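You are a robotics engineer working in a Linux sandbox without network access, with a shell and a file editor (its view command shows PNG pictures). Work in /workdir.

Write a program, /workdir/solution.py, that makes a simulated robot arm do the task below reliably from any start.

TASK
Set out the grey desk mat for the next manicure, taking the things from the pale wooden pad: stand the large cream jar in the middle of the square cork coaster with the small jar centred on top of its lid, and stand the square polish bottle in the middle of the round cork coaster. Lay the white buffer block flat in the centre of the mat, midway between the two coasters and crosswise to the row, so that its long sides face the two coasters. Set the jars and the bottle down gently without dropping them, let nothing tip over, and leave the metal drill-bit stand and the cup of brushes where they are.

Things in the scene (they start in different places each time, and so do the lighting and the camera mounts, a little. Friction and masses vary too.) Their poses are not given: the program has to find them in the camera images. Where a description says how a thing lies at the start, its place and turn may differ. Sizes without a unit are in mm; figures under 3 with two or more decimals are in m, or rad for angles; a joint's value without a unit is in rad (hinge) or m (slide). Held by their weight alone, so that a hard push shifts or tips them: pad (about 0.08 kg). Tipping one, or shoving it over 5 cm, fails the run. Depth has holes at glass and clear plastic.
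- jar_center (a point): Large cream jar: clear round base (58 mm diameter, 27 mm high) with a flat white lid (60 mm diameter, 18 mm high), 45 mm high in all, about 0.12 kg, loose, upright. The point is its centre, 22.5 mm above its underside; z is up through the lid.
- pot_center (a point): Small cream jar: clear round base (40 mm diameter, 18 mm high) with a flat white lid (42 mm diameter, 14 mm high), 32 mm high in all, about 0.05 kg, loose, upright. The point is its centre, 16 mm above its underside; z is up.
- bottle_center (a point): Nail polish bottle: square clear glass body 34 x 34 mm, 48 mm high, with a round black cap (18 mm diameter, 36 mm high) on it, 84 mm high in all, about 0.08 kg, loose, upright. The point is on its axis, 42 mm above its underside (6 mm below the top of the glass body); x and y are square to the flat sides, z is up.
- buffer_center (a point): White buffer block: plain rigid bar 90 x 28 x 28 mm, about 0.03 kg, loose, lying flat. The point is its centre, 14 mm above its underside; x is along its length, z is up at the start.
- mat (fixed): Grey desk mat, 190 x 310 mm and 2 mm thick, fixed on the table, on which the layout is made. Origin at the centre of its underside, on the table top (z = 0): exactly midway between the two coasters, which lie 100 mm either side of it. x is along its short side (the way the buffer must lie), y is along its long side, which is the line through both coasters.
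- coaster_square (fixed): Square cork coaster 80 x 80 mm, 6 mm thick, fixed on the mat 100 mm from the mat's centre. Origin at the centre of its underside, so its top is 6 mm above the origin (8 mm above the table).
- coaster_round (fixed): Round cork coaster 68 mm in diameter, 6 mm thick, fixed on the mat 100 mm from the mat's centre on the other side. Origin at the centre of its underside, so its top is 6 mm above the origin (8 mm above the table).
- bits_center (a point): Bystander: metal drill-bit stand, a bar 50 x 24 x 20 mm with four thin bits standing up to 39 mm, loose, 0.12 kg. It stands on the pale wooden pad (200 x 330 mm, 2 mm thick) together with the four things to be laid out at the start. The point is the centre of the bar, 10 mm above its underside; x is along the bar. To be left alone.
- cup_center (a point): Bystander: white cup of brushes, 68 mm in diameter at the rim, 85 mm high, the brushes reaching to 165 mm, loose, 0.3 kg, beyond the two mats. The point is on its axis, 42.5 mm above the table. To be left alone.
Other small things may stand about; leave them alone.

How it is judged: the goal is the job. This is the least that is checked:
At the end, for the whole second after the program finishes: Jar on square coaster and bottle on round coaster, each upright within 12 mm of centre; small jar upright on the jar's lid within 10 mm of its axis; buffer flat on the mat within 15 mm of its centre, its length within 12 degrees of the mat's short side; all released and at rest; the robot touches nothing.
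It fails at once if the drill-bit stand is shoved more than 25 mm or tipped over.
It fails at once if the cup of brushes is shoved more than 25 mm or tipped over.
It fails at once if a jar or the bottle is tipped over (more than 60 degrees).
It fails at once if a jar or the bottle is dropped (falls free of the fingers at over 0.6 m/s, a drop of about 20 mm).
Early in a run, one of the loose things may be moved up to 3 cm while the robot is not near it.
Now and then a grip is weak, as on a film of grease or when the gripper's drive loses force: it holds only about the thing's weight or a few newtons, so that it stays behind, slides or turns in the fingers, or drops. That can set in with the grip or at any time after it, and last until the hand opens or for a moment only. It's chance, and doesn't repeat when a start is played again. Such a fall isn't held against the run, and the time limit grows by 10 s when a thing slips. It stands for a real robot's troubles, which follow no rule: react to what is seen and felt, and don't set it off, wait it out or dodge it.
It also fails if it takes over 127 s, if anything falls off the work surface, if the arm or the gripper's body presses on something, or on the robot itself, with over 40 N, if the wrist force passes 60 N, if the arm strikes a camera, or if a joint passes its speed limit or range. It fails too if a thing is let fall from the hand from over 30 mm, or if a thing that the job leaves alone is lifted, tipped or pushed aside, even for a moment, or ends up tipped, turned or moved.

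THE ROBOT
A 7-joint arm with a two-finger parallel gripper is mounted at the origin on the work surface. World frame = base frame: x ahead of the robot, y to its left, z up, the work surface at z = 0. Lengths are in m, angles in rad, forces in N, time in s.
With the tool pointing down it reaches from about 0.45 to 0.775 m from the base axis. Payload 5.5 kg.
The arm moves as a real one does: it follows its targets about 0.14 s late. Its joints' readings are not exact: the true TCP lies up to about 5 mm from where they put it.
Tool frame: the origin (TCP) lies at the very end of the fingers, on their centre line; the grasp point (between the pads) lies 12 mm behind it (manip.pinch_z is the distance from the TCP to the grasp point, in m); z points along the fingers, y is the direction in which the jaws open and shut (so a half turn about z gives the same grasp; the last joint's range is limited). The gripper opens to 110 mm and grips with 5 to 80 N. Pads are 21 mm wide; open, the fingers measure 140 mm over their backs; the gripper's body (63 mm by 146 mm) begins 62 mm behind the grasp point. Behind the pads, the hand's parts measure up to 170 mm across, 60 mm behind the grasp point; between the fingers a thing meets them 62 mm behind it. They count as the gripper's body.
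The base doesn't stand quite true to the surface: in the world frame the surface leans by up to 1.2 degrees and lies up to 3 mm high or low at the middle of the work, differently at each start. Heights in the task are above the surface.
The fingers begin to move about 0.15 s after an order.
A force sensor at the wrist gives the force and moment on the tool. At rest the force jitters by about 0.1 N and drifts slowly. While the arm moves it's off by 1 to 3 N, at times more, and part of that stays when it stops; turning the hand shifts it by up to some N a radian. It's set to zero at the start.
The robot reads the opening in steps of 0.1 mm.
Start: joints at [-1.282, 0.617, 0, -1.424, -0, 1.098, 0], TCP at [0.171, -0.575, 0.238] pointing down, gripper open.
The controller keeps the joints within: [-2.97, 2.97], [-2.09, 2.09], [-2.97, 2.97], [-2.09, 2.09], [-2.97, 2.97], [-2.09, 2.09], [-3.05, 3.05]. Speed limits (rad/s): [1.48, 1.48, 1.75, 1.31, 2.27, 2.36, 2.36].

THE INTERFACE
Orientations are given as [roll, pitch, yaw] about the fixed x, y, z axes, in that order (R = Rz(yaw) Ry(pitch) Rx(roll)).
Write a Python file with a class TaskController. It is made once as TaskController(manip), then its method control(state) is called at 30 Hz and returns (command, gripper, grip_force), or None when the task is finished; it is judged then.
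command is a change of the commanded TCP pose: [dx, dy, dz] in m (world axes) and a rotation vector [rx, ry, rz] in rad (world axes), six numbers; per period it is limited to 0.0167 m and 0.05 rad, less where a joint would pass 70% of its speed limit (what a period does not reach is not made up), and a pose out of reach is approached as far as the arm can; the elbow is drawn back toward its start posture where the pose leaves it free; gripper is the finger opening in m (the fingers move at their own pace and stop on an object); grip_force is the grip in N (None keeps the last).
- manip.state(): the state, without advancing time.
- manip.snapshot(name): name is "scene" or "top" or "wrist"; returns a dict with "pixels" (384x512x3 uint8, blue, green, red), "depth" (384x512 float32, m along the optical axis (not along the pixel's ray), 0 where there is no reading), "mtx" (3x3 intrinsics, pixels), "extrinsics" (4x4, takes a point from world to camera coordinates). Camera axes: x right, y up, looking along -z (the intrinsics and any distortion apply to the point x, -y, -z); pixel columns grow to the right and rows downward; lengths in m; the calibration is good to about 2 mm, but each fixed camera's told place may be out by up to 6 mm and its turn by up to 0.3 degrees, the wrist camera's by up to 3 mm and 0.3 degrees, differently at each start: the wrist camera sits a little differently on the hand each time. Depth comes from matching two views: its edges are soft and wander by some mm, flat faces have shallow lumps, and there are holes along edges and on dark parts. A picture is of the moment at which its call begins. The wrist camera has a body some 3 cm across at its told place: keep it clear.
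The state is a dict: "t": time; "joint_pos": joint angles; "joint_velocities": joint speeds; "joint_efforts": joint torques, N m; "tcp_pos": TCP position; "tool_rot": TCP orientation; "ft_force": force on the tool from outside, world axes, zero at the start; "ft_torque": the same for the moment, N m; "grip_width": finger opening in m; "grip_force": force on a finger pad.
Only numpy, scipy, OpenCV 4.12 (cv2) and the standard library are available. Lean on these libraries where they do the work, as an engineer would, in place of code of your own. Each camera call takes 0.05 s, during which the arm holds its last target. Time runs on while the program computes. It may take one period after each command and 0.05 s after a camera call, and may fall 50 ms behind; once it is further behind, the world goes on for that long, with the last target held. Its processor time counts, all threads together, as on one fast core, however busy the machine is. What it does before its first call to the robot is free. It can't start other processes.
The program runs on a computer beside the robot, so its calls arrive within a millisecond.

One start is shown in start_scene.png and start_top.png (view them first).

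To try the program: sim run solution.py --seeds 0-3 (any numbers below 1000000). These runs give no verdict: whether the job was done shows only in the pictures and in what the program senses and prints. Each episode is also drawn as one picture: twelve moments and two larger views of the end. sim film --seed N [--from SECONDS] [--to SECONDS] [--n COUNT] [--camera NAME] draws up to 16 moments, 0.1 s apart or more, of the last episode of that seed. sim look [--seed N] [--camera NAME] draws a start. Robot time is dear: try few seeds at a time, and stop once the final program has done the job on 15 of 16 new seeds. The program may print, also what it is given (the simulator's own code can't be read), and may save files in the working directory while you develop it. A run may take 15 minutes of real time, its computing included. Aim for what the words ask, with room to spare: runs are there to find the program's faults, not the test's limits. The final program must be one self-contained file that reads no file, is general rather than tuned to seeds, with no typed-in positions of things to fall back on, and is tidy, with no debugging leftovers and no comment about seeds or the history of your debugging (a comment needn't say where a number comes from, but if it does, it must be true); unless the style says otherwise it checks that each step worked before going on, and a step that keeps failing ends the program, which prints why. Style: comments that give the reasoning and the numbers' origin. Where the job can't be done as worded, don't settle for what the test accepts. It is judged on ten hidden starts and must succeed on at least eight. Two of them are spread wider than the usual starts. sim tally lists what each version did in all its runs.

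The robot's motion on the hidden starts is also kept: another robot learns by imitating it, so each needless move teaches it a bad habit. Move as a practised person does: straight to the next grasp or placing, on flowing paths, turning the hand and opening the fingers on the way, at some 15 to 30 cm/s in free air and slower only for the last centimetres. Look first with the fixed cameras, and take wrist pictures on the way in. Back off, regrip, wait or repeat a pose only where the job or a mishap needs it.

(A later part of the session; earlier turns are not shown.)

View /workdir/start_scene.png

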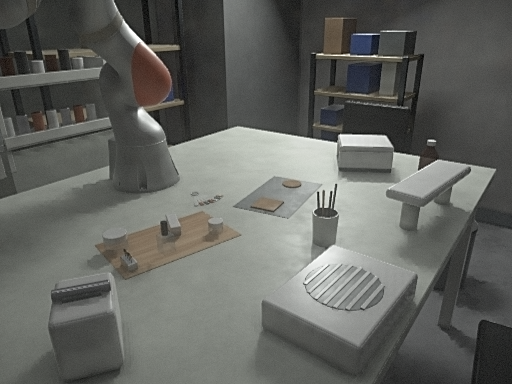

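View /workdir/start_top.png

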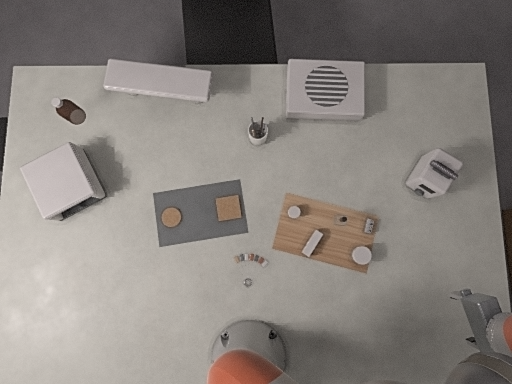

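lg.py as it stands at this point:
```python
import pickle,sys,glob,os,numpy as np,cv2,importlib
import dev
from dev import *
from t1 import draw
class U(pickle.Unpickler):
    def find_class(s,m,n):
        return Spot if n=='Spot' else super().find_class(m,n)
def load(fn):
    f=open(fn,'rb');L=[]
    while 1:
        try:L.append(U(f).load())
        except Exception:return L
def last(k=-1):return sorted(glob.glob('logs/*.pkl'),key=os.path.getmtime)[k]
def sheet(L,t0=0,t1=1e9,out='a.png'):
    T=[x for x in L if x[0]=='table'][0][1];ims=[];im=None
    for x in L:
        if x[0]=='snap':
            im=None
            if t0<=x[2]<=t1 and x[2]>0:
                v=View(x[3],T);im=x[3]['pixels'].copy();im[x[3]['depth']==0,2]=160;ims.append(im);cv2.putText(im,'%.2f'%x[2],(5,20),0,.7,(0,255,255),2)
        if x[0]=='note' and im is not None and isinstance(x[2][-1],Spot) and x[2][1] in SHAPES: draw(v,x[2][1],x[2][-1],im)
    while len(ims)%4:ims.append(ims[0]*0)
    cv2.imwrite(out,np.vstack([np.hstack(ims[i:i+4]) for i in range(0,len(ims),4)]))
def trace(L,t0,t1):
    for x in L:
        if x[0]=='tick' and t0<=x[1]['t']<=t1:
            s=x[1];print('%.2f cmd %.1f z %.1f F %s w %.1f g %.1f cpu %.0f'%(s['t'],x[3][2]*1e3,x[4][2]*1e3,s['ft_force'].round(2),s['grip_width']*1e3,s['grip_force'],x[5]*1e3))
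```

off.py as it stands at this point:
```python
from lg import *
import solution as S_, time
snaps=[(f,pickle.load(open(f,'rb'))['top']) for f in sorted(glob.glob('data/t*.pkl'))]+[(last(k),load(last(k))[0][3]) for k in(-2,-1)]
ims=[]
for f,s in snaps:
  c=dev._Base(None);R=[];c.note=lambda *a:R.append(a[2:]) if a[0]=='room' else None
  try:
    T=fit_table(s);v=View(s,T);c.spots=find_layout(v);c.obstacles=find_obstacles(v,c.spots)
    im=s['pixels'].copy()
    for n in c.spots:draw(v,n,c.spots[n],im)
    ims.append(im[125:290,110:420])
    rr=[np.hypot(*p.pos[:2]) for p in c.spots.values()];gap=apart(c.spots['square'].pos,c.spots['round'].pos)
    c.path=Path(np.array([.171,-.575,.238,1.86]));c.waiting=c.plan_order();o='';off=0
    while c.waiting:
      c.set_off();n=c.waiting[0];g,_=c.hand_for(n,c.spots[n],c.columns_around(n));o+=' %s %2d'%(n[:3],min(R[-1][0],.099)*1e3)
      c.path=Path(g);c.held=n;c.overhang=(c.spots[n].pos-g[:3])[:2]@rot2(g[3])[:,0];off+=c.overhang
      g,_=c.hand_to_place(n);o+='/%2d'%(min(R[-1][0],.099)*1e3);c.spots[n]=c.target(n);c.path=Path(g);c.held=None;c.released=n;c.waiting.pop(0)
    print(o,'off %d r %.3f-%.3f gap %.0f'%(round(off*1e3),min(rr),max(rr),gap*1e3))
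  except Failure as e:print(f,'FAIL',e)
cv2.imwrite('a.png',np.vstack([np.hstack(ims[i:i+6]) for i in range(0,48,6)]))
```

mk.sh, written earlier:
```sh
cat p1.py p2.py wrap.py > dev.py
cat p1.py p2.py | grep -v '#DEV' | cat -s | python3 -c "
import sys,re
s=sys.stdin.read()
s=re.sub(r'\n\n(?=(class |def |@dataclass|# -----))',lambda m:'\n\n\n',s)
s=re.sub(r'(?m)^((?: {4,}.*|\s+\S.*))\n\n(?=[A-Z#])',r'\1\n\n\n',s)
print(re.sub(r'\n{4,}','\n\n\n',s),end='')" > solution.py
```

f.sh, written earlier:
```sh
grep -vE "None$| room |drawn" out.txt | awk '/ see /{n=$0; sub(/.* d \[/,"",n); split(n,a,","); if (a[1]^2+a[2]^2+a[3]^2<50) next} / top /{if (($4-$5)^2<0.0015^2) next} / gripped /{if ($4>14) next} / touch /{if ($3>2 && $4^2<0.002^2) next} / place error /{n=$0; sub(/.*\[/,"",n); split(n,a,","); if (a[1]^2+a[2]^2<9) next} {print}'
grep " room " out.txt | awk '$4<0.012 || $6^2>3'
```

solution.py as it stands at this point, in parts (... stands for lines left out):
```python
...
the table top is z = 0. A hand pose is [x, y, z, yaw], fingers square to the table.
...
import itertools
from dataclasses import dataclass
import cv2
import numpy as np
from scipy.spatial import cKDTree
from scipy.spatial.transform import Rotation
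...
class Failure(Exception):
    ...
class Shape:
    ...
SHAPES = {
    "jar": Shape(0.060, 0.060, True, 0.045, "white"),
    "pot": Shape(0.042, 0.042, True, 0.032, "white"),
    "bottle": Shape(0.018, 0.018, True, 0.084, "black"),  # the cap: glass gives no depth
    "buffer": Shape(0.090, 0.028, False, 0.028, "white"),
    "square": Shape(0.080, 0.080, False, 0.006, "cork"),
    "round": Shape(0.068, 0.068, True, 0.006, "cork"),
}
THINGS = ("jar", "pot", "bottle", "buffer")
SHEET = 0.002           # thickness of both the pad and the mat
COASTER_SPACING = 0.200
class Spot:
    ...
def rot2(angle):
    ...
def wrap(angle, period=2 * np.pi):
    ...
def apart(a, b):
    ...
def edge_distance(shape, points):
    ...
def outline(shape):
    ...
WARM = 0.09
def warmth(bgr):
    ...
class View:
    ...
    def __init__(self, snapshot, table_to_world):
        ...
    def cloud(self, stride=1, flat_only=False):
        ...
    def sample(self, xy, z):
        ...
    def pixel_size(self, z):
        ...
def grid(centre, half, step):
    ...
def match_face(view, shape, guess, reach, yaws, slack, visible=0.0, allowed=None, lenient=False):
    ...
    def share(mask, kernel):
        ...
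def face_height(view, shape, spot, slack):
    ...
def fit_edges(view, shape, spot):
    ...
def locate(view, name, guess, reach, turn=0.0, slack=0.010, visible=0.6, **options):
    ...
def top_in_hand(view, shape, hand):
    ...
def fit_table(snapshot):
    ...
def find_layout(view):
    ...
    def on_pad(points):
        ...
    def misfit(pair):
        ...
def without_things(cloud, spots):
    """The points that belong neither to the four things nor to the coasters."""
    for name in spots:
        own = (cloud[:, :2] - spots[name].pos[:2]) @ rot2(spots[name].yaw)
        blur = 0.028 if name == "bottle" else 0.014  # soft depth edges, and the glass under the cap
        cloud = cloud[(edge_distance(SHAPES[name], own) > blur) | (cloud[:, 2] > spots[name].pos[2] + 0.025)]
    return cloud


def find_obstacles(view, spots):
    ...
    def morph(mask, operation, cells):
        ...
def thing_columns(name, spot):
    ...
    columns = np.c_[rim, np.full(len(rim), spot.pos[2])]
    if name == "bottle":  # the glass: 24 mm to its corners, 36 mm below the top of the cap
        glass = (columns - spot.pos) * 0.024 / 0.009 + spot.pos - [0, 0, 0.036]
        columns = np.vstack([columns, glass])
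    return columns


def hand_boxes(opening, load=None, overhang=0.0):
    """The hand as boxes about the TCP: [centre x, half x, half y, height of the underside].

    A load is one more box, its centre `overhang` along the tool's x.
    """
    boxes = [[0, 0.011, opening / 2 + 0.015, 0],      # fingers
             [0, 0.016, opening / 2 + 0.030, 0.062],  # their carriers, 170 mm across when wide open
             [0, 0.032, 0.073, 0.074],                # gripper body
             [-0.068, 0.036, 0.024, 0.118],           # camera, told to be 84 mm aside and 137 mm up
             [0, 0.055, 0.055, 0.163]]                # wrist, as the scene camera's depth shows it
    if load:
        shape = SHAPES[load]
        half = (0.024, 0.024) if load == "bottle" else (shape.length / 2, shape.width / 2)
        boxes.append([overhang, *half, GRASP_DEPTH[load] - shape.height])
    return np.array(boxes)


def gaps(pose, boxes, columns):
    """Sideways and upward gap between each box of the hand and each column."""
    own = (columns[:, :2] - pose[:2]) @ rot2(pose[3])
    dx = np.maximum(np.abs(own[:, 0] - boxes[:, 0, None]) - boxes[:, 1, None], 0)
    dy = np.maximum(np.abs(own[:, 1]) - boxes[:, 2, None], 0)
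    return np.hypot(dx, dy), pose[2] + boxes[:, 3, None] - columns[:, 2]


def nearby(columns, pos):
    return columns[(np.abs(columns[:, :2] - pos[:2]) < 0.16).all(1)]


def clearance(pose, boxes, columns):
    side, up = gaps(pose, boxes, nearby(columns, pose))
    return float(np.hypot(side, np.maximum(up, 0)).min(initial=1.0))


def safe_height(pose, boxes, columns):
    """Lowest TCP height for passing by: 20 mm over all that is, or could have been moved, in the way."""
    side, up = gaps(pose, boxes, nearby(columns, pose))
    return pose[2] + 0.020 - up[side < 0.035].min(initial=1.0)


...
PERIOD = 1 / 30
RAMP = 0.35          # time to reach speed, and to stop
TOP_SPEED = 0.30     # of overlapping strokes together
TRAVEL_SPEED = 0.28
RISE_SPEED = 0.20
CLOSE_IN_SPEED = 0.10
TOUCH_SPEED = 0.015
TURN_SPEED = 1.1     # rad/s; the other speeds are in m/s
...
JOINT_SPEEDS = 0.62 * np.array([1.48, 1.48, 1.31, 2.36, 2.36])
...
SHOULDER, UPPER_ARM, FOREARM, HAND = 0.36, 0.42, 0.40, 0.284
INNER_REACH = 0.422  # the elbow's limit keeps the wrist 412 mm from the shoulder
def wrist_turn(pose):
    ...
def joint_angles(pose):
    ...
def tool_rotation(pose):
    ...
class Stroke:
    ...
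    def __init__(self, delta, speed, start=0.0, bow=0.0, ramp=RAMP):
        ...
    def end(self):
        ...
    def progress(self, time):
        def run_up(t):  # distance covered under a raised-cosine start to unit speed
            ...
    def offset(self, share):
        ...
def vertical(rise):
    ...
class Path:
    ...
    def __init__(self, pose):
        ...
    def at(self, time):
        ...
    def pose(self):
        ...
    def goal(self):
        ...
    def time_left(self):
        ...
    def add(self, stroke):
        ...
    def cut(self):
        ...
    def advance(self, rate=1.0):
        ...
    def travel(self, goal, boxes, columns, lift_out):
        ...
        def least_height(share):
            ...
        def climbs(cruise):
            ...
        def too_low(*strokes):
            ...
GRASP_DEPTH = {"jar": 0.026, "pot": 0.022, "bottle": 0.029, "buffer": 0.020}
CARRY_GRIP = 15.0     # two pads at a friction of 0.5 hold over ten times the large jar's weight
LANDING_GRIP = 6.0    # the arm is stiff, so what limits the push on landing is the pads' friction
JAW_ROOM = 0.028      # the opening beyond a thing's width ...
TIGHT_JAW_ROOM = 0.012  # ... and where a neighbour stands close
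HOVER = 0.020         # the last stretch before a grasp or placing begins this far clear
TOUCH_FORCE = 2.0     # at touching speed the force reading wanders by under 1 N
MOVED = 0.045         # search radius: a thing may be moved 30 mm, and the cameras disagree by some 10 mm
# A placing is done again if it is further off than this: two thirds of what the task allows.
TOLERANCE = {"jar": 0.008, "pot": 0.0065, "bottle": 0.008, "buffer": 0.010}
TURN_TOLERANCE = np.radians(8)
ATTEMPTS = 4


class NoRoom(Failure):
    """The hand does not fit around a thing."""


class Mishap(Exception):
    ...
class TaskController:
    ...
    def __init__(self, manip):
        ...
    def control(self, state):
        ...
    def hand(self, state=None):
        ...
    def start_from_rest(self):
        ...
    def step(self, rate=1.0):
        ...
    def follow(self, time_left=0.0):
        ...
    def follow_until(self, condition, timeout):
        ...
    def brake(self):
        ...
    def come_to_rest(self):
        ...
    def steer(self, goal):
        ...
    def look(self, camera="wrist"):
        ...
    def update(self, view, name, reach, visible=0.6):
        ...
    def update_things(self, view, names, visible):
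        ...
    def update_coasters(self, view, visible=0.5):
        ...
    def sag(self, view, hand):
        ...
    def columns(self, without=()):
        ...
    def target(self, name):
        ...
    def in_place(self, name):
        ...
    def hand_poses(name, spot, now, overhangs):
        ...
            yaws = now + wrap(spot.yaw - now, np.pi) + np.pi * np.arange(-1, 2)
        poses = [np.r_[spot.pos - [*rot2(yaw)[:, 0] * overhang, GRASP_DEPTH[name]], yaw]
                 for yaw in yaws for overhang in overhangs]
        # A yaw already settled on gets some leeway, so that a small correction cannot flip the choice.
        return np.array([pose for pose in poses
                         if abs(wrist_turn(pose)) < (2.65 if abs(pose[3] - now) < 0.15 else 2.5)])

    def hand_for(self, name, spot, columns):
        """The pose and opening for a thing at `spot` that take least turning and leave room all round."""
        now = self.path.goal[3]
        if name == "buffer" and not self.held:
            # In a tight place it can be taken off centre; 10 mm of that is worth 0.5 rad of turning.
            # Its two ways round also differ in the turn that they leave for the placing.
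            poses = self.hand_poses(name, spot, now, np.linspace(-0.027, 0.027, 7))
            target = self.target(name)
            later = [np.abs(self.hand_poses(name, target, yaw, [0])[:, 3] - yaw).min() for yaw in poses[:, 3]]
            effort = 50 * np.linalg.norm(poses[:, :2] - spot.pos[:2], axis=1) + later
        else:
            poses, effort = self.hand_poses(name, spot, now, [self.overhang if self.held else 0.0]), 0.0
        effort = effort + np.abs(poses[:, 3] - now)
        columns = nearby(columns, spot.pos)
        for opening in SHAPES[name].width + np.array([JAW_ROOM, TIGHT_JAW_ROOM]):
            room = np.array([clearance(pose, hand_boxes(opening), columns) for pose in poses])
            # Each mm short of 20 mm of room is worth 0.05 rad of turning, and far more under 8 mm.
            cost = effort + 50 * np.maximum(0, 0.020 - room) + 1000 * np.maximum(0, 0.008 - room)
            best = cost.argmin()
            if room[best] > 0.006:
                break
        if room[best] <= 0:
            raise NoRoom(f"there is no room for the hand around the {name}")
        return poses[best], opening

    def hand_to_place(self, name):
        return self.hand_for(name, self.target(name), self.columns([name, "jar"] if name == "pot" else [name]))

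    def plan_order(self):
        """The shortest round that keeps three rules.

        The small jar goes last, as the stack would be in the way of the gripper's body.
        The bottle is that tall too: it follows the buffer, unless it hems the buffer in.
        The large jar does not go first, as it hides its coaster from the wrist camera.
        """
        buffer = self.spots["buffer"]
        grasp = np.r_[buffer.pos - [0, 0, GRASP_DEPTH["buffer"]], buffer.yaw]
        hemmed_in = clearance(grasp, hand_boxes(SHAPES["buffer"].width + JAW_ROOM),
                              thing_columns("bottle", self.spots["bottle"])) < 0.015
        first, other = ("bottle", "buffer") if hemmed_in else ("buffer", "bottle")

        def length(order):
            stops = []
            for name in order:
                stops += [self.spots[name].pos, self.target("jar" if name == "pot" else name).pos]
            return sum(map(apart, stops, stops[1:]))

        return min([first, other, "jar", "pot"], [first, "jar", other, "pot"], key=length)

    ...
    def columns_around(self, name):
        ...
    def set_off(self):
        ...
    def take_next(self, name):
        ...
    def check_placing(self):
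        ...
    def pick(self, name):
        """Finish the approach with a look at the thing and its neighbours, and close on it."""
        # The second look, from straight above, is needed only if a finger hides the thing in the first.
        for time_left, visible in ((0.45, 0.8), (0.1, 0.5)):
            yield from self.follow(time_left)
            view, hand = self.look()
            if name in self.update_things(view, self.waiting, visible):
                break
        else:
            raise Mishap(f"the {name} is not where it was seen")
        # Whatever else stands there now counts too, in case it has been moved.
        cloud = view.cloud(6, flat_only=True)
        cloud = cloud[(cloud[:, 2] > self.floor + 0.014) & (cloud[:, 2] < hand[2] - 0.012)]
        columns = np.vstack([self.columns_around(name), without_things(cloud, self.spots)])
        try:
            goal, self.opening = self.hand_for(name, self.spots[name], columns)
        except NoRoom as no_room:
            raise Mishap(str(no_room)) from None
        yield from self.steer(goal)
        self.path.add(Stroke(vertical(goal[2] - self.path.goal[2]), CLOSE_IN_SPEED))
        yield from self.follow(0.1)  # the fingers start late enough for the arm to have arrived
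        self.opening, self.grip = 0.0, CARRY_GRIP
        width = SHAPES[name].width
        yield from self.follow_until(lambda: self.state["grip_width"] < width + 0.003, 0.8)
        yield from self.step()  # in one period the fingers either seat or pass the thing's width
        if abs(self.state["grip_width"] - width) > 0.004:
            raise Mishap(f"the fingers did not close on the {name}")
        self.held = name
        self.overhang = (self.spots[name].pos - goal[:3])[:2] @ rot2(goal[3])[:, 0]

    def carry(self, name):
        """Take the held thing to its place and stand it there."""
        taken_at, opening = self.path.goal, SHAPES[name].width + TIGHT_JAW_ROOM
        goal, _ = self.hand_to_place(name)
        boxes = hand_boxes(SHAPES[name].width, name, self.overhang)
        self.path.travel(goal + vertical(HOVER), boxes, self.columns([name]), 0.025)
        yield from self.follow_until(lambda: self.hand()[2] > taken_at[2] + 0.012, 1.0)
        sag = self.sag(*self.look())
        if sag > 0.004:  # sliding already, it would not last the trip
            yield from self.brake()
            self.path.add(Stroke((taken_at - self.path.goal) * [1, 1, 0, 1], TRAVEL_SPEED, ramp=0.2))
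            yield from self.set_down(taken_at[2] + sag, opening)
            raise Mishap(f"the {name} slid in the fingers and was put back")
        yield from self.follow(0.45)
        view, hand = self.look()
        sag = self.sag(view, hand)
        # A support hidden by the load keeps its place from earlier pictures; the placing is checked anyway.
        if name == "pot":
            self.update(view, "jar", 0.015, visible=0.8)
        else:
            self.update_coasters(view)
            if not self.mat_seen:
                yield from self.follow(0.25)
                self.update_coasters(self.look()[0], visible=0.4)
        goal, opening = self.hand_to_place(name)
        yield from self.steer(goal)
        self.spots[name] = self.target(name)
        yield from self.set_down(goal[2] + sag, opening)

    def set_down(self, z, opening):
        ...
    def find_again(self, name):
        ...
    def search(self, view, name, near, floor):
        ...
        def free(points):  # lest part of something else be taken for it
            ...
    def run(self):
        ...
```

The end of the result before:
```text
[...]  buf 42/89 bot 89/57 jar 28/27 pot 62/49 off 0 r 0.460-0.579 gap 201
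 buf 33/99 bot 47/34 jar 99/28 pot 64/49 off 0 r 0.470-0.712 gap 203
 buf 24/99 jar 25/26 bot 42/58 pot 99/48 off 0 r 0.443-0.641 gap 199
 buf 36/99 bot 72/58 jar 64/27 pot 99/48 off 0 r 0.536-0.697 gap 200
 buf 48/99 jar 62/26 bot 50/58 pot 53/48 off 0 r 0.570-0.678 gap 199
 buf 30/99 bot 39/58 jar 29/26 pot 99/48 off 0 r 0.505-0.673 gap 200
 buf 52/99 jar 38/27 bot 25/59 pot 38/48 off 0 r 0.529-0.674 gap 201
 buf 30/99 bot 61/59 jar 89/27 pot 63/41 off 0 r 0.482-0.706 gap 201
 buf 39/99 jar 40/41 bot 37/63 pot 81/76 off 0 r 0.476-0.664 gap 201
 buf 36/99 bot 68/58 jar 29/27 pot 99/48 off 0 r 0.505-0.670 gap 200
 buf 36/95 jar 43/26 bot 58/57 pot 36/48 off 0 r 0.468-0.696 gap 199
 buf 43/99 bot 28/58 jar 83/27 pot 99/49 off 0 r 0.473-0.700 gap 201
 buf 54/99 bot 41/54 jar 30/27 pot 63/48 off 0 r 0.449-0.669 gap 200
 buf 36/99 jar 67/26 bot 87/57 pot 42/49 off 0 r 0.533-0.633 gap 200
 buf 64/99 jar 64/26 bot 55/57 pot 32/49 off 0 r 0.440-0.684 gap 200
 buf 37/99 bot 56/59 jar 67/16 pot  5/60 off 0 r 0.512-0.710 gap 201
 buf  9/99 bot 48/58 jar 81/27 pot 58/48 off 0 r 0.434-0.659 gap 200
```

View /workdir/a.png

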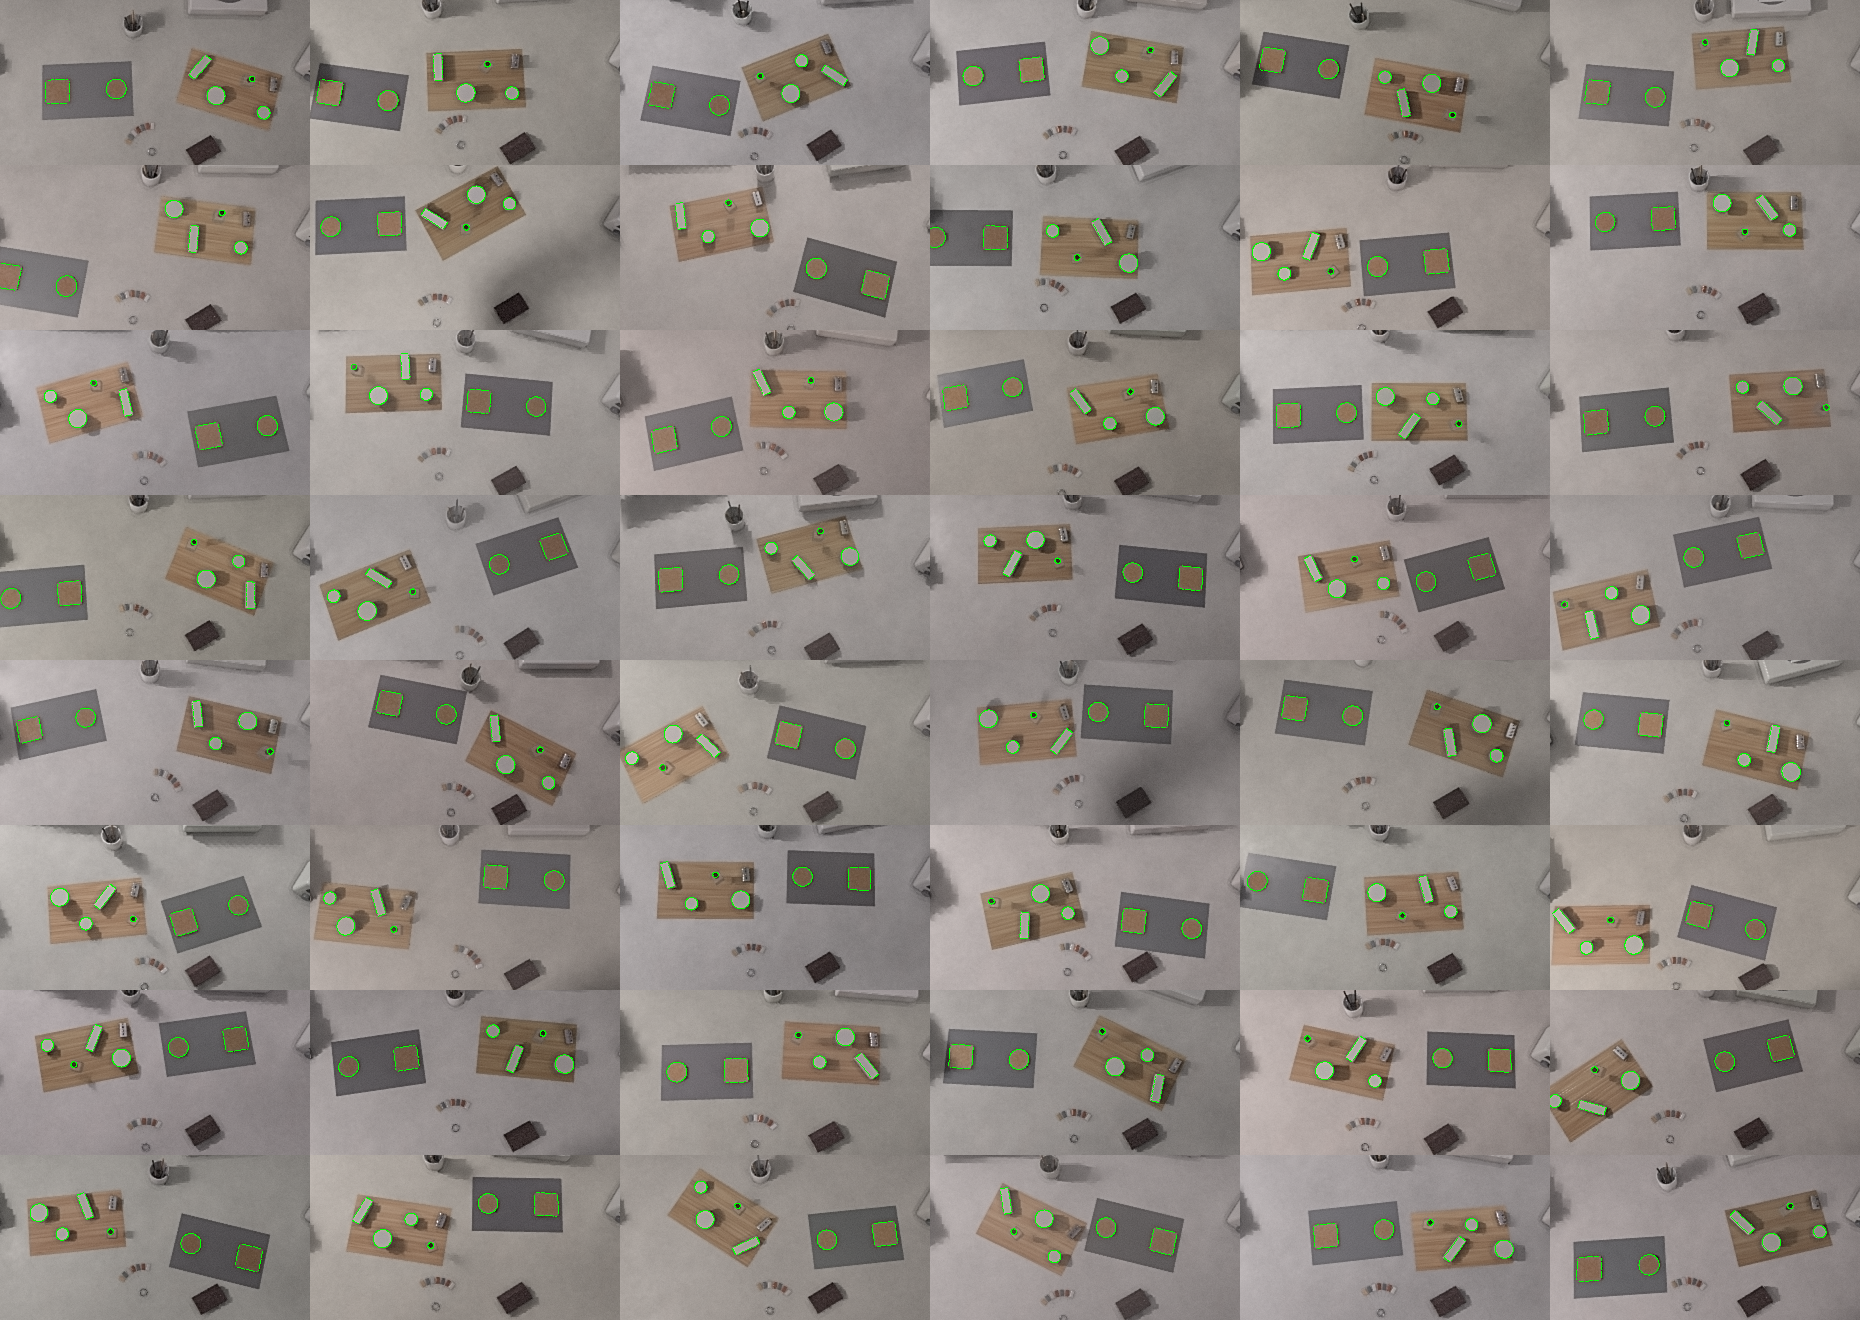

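```bash
cd /workdir; cat > o2.py <<'E'
from lg import *
F=sorted(glob.glob('data/t*.pkl'))
for i,f in enumerate(F):
  s=pickle.load(open(f,'rb'))['top'];v=View(s,fit_table(s));S=find_layout(v);O=find_obstacles(v,S)
  c=v.cloud();m=(S['square'].pos+S['round'].pos)/2;k=c[np.hypot(*(c[:,:2]-m[:2]).T)<.055,2]
  n=(np.hypot(*(O[:,:2]-m[:2]).T)<.12).sum()
  print('(%d %.1f %.1f %d)'%(i,k.std()*1e3,k.max()*1e3,n),end=' ')
  if i==23:
    im=cv2.resize(s['pixels'],None,fx=2,fy=2);q=np.c_[O[:,:2],O[:,2]*0,np.ones(len(O))]@v.projection.T
    for (u,w),h in zip(q[:,:2]/q[:,2:]*2,O[:,2]):cv2.circle(im,(int(u),int(w)),1,(0,0,255) if h>.16 else (0,255,0) if h>.05 else (255,0,0),-1)
    cv2.imwrite('a.png',im)
E
python3 o2.py
```

View /workdir/a.png

```text
(0 1.9 6.4 0) (1 1.6 6.6 0) (2 1.5 7.8 0) (3 1.9 6.3 0) (4 1.3 6.1 0) (5 1.7 5.9 0) (6 1.6 6.3 0) (7 1.7 8.8 0) (8 1.4 5.2 0) (9 1.7 6.3 0) (10 1.5 5.5 0) (11 1.9 7.6 0) (12 1.6 5.5 0) (13 1.6 5.4 0) (14 1.4 5.6 0) (15 2.0 9.2 0) (16 1.7 6.2 0) (17 1.5 5.9 0) (18 1.6 6.2 0) (19 1.4 6.6 0) (20 1.9 7.6 0) (21 2.2 6.4 0) (22 1.7 6.6 0) (23 1.8 6.0 6) (24 2.2 8.7 0) (25 1.9 5.2 0) (26 1.9 9.0 0) (27 1.3 5.4 0) (28 1.6 5.6 0) (29 1.9 6.1 0) (30 1.7 8.0 0) (31 1.5 5.2 0) (32 1.8 7.7 0) (33 1.4 6.0 1) (34 1.8 7.0 0) (35 1.5 6.3 0) (36 1.5 5.9 0) (37 1.4 6.1 0) (38 1.5 5.2 0) (39 1.5 5.0 0) (40 1.7 7.0 0) (41 1.5 5.3 0) (42 1.8 6.6 0) (43 1.5 6.1 0) (44 1.5 5.3 0) (45 1.5 6.9 0) (46 1.6 5.2 0) (47 1.7 5.5 0)
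```

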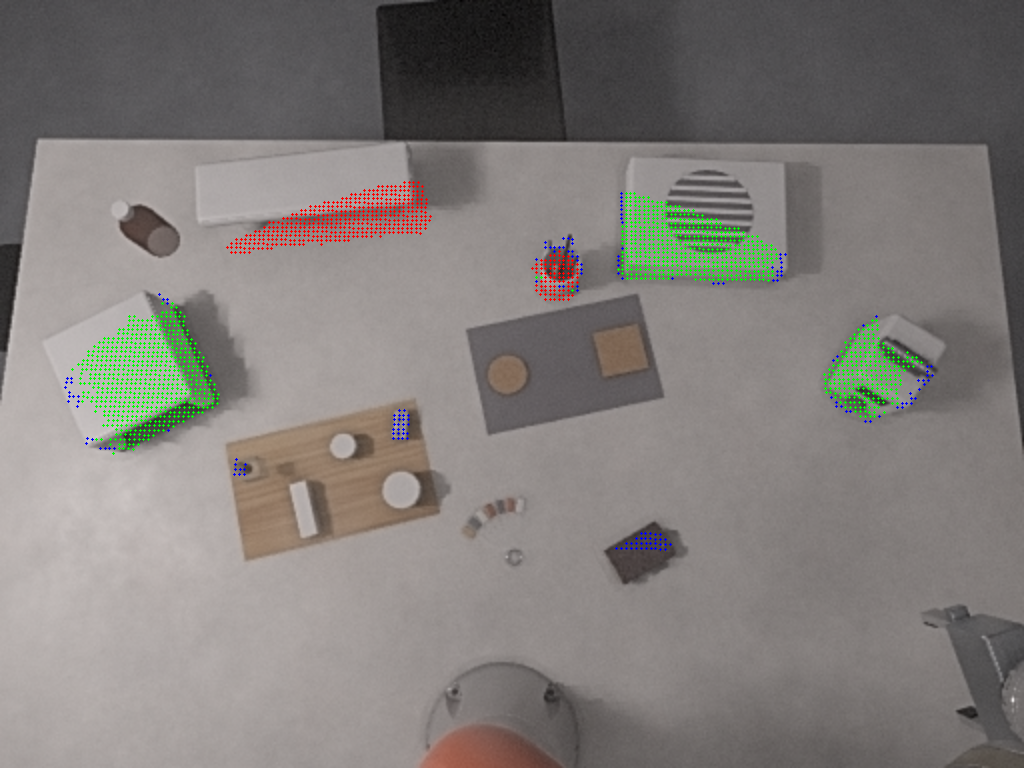

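```bash
cd /workdir; python3 - <<'E'
def rep(s,a,b):
    assert s.count(a)==1,a
    return s.replace(a,b)
s=open('p2.py').read()
s=rep(s,'''        blur = 0.028 if name == "bottle" else 0.014  # soft depth edges, and the glass under the cap''','''        blur = 0.038 if name == "bottle" else 0.014  # soft depth edges trail further behind the tall cap''')
s=rep(s,'''def safe_height''','''def squeeze_cost(room):
    """What a lack of room is worth in rad of turning: 0.05 a mm under 20 mm, far more under 8 mm."""
    return 50 * np.maximum(0, 0.020 - room) + 1000 * np.maximum(0, 0.008 - room)


def safe_height''')
s=rep(s,'''            # Each mm short of 20 mm of room is worth 0.05 rad of turning, and far more under 8 mm.
            cost = effort + 50 * np.maximum(0, 0.020 - room) + 1000 * np.maximum(0, 0.008 - room)
            best = cost.argmin()
''','''            best = (effort + squeeze_cost(room)).argmin()
''')
s=rep(s,'''            target = self.target(name)
            later = [np.abs(self.hand_poses(name, target, yaw, [0])[:, 3] - yaw).min() for yaw in poses[:, 3]]
            effort = 50 * np.linalg.norm(poses[:, :2] - spot.pos[:2], axis=1) + later
''','''            boxes = hand_boxes(SHAPES[name].width + JAW_ROOM)
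            later = {yaw: min(abs(end[3] - yaw) + squeeze_cost(clearance(end, boxes, columns))
                              for end in self.hand_poses(name, self.target(name), yaw, [0]))
                     for yaw in set(poses[:, 3])}
            effort = np.array([50 * apart(pose, spot.pos) + later[pose[3]] for pose in poses])
''')
s=rep(s,"also differ in the turn that they leave for the placing.","also differ in the turn and the room they leave for the placing.")
open('p2.py','w').write(s)
E
sh mk.sh; python3 off.py | grep -E "FAIL| [0-9]/|/ [0-9]| 1[0-9]/|/1[0-9]"; (sim run dev.py --seeds 100; sim run dev.py --seeds 106) > out.txt; sh f.sh; grep drawn out.txt
```

```text
 buf 32/99 jar 19/26 bot 53/57 pot 99/47 off 0 r 0.580-0.686 gap 199
 buf 37/99 bot 70/58 jar 12/27 pot 60/49 off 0 r 0.566-0.683 gap 201
 buf 39/ 6 jar 62/26 bot 16/58 pot 29/35 off 0 r 0.424-0.663 gap 199
 buf 68/99 bot 50/58 jar 17/26 pot 99/48 off 0 r 0.565-0.690 gap 200
 buf 26/80 bot 70/57 jar 59/26 pot 18/56 off 0 r 0.483-0.705 gap 199
 buf 37/99 bot 56/59 jar 67/16 pot  5/60 off 0 r 0.512-0.710 gap 201
 buf  9/99 bot 48/58 jar 81/27 pot 58/48 off 0 r 0.434-0.659 gap 200
seed 100: ran (36.69 s, 0.31 s of it while the program computed)
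  peaks (forces smoothed over 0.04 s; joint_speed as a share of its limit): {'wrist_N': 11.46, 'joint_speed': 0.45}
  printed:
    /workdir/logs/3181627064_19396.pkl
    4.49 top buffer 0.0138 0.0200
    At 5.9 s the buffer slid in the fingers and was put back.
    7.04 search buffer wrist [693.3, -145.2, 30.9]@-7
    7.04 place error buffer [203.4, -465.0, -0.5] 8.3430
    At 13.2 s the buffer stands 2.4 mm from its mark.
    At 19.5 s the bottle stands 0.4 mm from its mark.
    26.18 touch 4.3373 0.0022 -0.0000
    At 26.8 s the jar stands 1.6 mm from its mark.
    34.48 touch 0.0346 -0.0033 -0.0040
    At 35.1 s the pot stands 1.1 mm from its mark.
    All four things are in place.
1 run
seed 106: ran (30.62 s, 0.19 s of it while the program computed)
  peaks (forces smoothed over 0.04 s; joint_speed as a share of its limit): {'wrist_N': 12.48, 'joint_speed': 0.44}
  printed:
    /workdir/logs/3202627314_22080.pkl
    At 9.6 s the buffer stands 2.3 mm from its mark.
    At 15.6 s the bottle stands 0.2 mm from its mark.
    At 22.5 s the jar stands 0.9 mm from its mark.
    At 29.0 s the pot stands 0.6 mm from its mark.
    All four things are in place.
1 run
    26.34 room pot 0.0068 0.0700 0.3491
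    28.59 room pot 0.0074 0.0700 1.3963
    0.00 room buffer 0.0092 0.0560 0.6033
    4.41 room buffer 0.0089 0.0560 0.0081
seed 100 drawn, picture: /workdir/pics/film_87_100.png
seed 106 drawn, picture: /workdir/pics/film_88_106.png
```

```bash
cd /workdir; python3 - <<'E'
def rep(s,a,b):
    assert s.count(a)==1,a
    return s.replace(a,b)
s=open('p2.py').read()
a=s.index("def hand_boxes");b=s.index("def gaps(")
s=s[:a]+'''def hand_boxes(opening, load=None, overhang=0.0):
    """The hand as boxes about the TCP: [centre x, half x, half y, height of the underside, added radius].

    A load is one more box, its centre `overhang` along the tool's x.
    """
    boxes = [[0, 0.011, opening / 2 + 0.015, 0, 0],      # fingers
             [0, 0.016, opening / 2 + 0.030, 0.062, 0],  # their carriers, 170 mm across when wide open
             [0, 0.032, 0.073, 0.074, 0],                # gripper body
             [-0.068, 0.036, 0.024, 0.118, 0],           # camera, told to be 84 mm aside and 137 mm up
             [0, 0, 0, 0.163, 0.055]]                    # round wrist, as the scene camera's depth shows it
    if load:
        shape = SHAPES[load]
        half = (0.024, 0.024) if load == "bottle" else (shape.length / 2, shape.width / 2)
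        boxes.append([overhang, *half, GRASP_DEPTH[load] - shape.height, 0])
    return np.array(boxes)


'''+s[b:]
s=rep(s,"    return np.hypot(dx, dy), pose[2] +","    return np.maximum(np.hypot(dx, dy) - boxes[:, 4, None], 0), pose[2] +")
s=rep(s,'''def clearance(pose, boxes, columns):
''','''def clearances(pose, boxes, columns):
    """The room around each box of the hand."""
''')
s=rep(s,"return float(np.hypot(side, np.maximum(up, 0)).min(initial=1.0))","return np.hypot(side, np.maximum(up, 0)).min(axis=1, initial=1.0)")
s=rep(s,"return 50 * np.maximum(0, 0.020 - room) + 1000 * np.maximum(0, 0.008 - room)","return (50 * np.maximum(0, 0.020 - room) + 1000 * np.maximum(0, 0.008 - room) + 100 * (room <= 0)).sum(-1)")
s=rep(s,"squeeze_cost(clearance(end","squeeze_cost(clearances(end")
s=rep(s,"np.array([clearance(pose,","np.array([clearances(pose,")
s=rep(s,'''clearance(grasp, hand_boxes(SHAPES["buffer"].width + JAW_ROOM),
                              thing_columns("bottle", self.spots["bottle"])) < 0.015''','''clearances(grasp, hand_boxes(SHAPES["buffer"].width + JAW_ROOM),
                               thing_columns("bottle", self.spots["bottle"])).min() < 0.015''')
s=s.replace("room[best]","room[best].min()")
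s=rep(s,"def hand_for(self, name, spot, columns):","def hand_for(self, name, spot, columns, most_turn=np.inf):")
s=rep(s,'''        effort = effort + np.abs(poses[:, 3] - now)
''','''        turn = np.abs(poses[:, 3] - now)
        effort = np.where(turn > most_turn, np.inf, effort + turn)
''')
s=rep(s,"if room[best].min() <= 0:","if room[best].min() <= 0 or np.isinf(effort[best]):")
s=rep(s,'''    def hand_to_place(self, name):
        return self.hand_for(name, self.target(name), self.columns([name, "jar"] if name == "pot" else [name]))''','''    def hand_to_place(self, name, most_turn=np.inf):
        columns = self.columns([name, "jar"] if name == "pot" else [name])
        return self.hand_for(name, self.target(name), columns, most_turn)''')
s=rep(s,"goal, opening = self.hand_to_place(name)","goal, opening = self.hand_to_place(name, LATE_TURN)")
s=rep(s,'''        columns = np.vstack([self.columns_around(name), without_things(cloud, self.spots)])
        try:
            goal, self.opening = self.hand_for(name, self.spots[name], columns)
        except NoRoom as no_room:
''','''        cloud = without_things(cloud, self.spots)
        try:
            columns = np.vstack([self.columns_around(name), cloud])
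            goal, self.opening = self.hand_for(name, self.spots[name], columns, LATE_TURN)
        except NoRoom as no_room:
            self.obstacles = np.vstack([self.obstacles, cloud])  # for the next approach to reckon with
''')
s=rep(s,"ATTEMPTS = 4\n","LATE_TURN = 0.55      # rad; low down, a larger turn might sweep the hand through a neighbour\nATTEMPTS = 4\n")
open('p2.py','w').write(s)
E
sh mk.sh; python3 off.py | grep -E "FAIL| [0-9]/|/ [0-9]| 1[0-9]/|/1[0-9]"; sim run dev.py --seeds 100 > out.txt; sh f.sh; grep "room pot" out.txt; sim run solution.py --seeds 300-307 | tee fin1.txt | grep -v drawn
```

```text
 buf 32/99 jar 19/26 bot 53/57 pot 99/47 off 0 r 0.580-0.686 gap 199
 buf 37/99 bot 70/58 jar 12/27 pot 60/49 off 0 r 0.566-0.683 gap 201
 buf 39/ 6 jar 62/26 bot 16/58 pot 29/35 off 0 r 0.424-0.663 gap 199
 buf 68/99 bot 50/58 jar 17/26 pot 99/48 off 0 r 0.565-0.690 gap 200
 buf 26/80 bot 70/57 jar 59/26 pot 18/56 off 0 r 0.483-0.705 gap 199
 buf 37/99 bot 56/59 jar 67/16 pot 12/60 off 0 r 0.512-0.710 gap 201
 buf  9/99 bot 48/58 jar 81/27 pot 58/48 off 0 r 0.434-0.659 gap 200
seed 100: ran (30.8 s, 0.2 s of it while the program computed)
  peaks (forces smoothed over 0.04 s; joint_speed as a share of its limit): {'wrist_N': 11.14, 'joint_speed': 0.45}
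  printed:
    /workdir/logs/3248736366_23508.pkl
    At 8.5 s the buffer stands 2.5 mm from its mark.
    At 14.7 s the bottle stands 0.2 mm from its mark.
    20.50 top jar 0.0199 0.0260
    21.42 touch 12.3124 0.0021 -0.0000
    At 22.0 s the jar stands 1.4 mm from its mark.
    At 29.2 s the pot stands 5.0 mm from its mark.
    29.22 place error pot [0.3, 5.0, -0.0] 0.0000
    All four things are in place.
1 run
    21.58 room pot 0.0137 0.0700 -1.3963
    24.10 room pot 0.0143 0.0700 0.0000
    25.22 room pot 0.0599 0.0700 0.6981
    27.50 room pot 0.0599 0.0700 0.0000
seed 300: ran (28.6 s, 0.22 s of it while the program computed)
  peaks (forces smoothed over 0.04 s; joint_speed as a share of its limit): {'wrist_N': 11.56, 'joint_speed': 0.43}
  printed:
    At 7.8 s the buffer stands 3.4 mm from its mark.
    At 14.4 s the jar stands 2.1 mm from its mark.
    At 20.4 s the bottle stands 1.8 mm from its mark.
    At 27.0 s the pot stands 2.3 mm from its mark.
    All four things are in place.
seed 301: ran (28.58 s, 0.22 s of it while the program computed)
  peaks (forces smoothed over 0.04 s; joint_speed as a share of its limit): {'wrist_N': 13.23, 'joint_speed': 0.49}
  printed:
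    At 8.0 s the buffer stands 0.6 mm from its mark.
    At 13.3 s the bottle stands 0.5 mm from its mark.
    At 19.5 s the jar stands 0.7 mm from its mark.
    At 27.0 s the pot stands 0.9 mm from its mark.
    All four things are in place.
seed 302: ran (38.13 s, 0.22 s of it while the program computed)
  peaks (forces smoothed over 0.04 s; joint_speed as a share of its limit): {'wrist_N': 11.59, 'joint_speed': 0.53}
  printed:
    At 9.3 s the buffer stands 2.1 mm from its mark.
    At 13.2 s the jar slipped out of the fingers.
    At 21.2 s the jar stands 0.8 mm from its mark.
    At 29.9 s the bottle stands 0.7 mm from its mark.
    At 36.5 s the pot stands 0.7 mm from its mark.
    All four things are in place.
seed 303: ran (34.7 s, 0.22 s of it while the program computed)
  peaks (forces smoothed over 0.04 s; joint_speed as a share of its limit): {'wrist_N': 13.27, 'joint_speed': 0.46}
  printed:
    At 10.2 s the buffer stands 5.7 mm from its mark.
    At 17.9 s the bottle stands 3.9 mm from its mark.
    At 26.0 s the jar stands 3.0 mm from its mark.
    At 33.1 s the pot stands 2.3 mm from its mark.
    All four things are in place.
seed 304: ran (26.21 s, 0.19 s of it while the program computed)
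  peaks (forces smoothed over 0.04 s; joint_speed as a share of its limit): {'wrist_N': 11.0, 'joint_speed': 0.42}
  printed:
    At 7.4 s the buffer stands 1.4 mm from its mark.
    At 13.2 s the bottle stands 0.7 mm from its mark.
    At 19.0 s the jar stands 1.3 mm from its mark.
    At 24.6 s the pot stands 2.0 mm from its mark.
    All four things are in place.
seed 305: ran (28.85 s, 0.2 s of it while the program computed)
  peaks (forces smoothed over 0.04 s; joint_speed as a share of its limit): {'wrist_N': 13.09, 'joint_speed': 0.45}
  printed:
    At 8.5 s the buffer stands 3.0 mm from its mark.
    At 13.9 s the jar stands 1.1 mm from its mark.
    At 21.2 s the bottle stands 1.2 mm from its mark.
    At 27.3 s the pot stands 0.8 mm from its mark.
    All four things are in place.
seed 306: ran (29.48 s, 0.2 s of it while the program computed)
  peaks (forces smoothed over 0.04 s; joint_speed as a share of its limit): {'wrist_N': 13.24, 'joint_speed': 0.57}
  printed:
    At 9.4 s the buffer stands 1.1 mm from its mark.
    At 15.8 s the jar stands 1.2 mm from its mark.
    At 22.6 s the bottle stands 1.4 mm from its mark.
    At 27.9 s the pot stands 1.4 mm from its mark.
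    All four things are in place.
seed 307: ran (25.76 s, 0.21 s of it while the program computed)
  peaks (forces smoothed over 0.04 s; joint_speed as a share of its limit): {'wrist_N': 11.73, 'joint_speed': 0.42}
  printed:
    At 7.0 s the buffer stands 3.5 mm from its mark.
    At 13.5 s the bottle stands 3.3 mm from its mark.
    At 19.7 s the jar stands 3.6 mm from its mark.
    At 24.2 s the pot stands 3.5 mm from its mark.
    All four things are in place.
8 run
```

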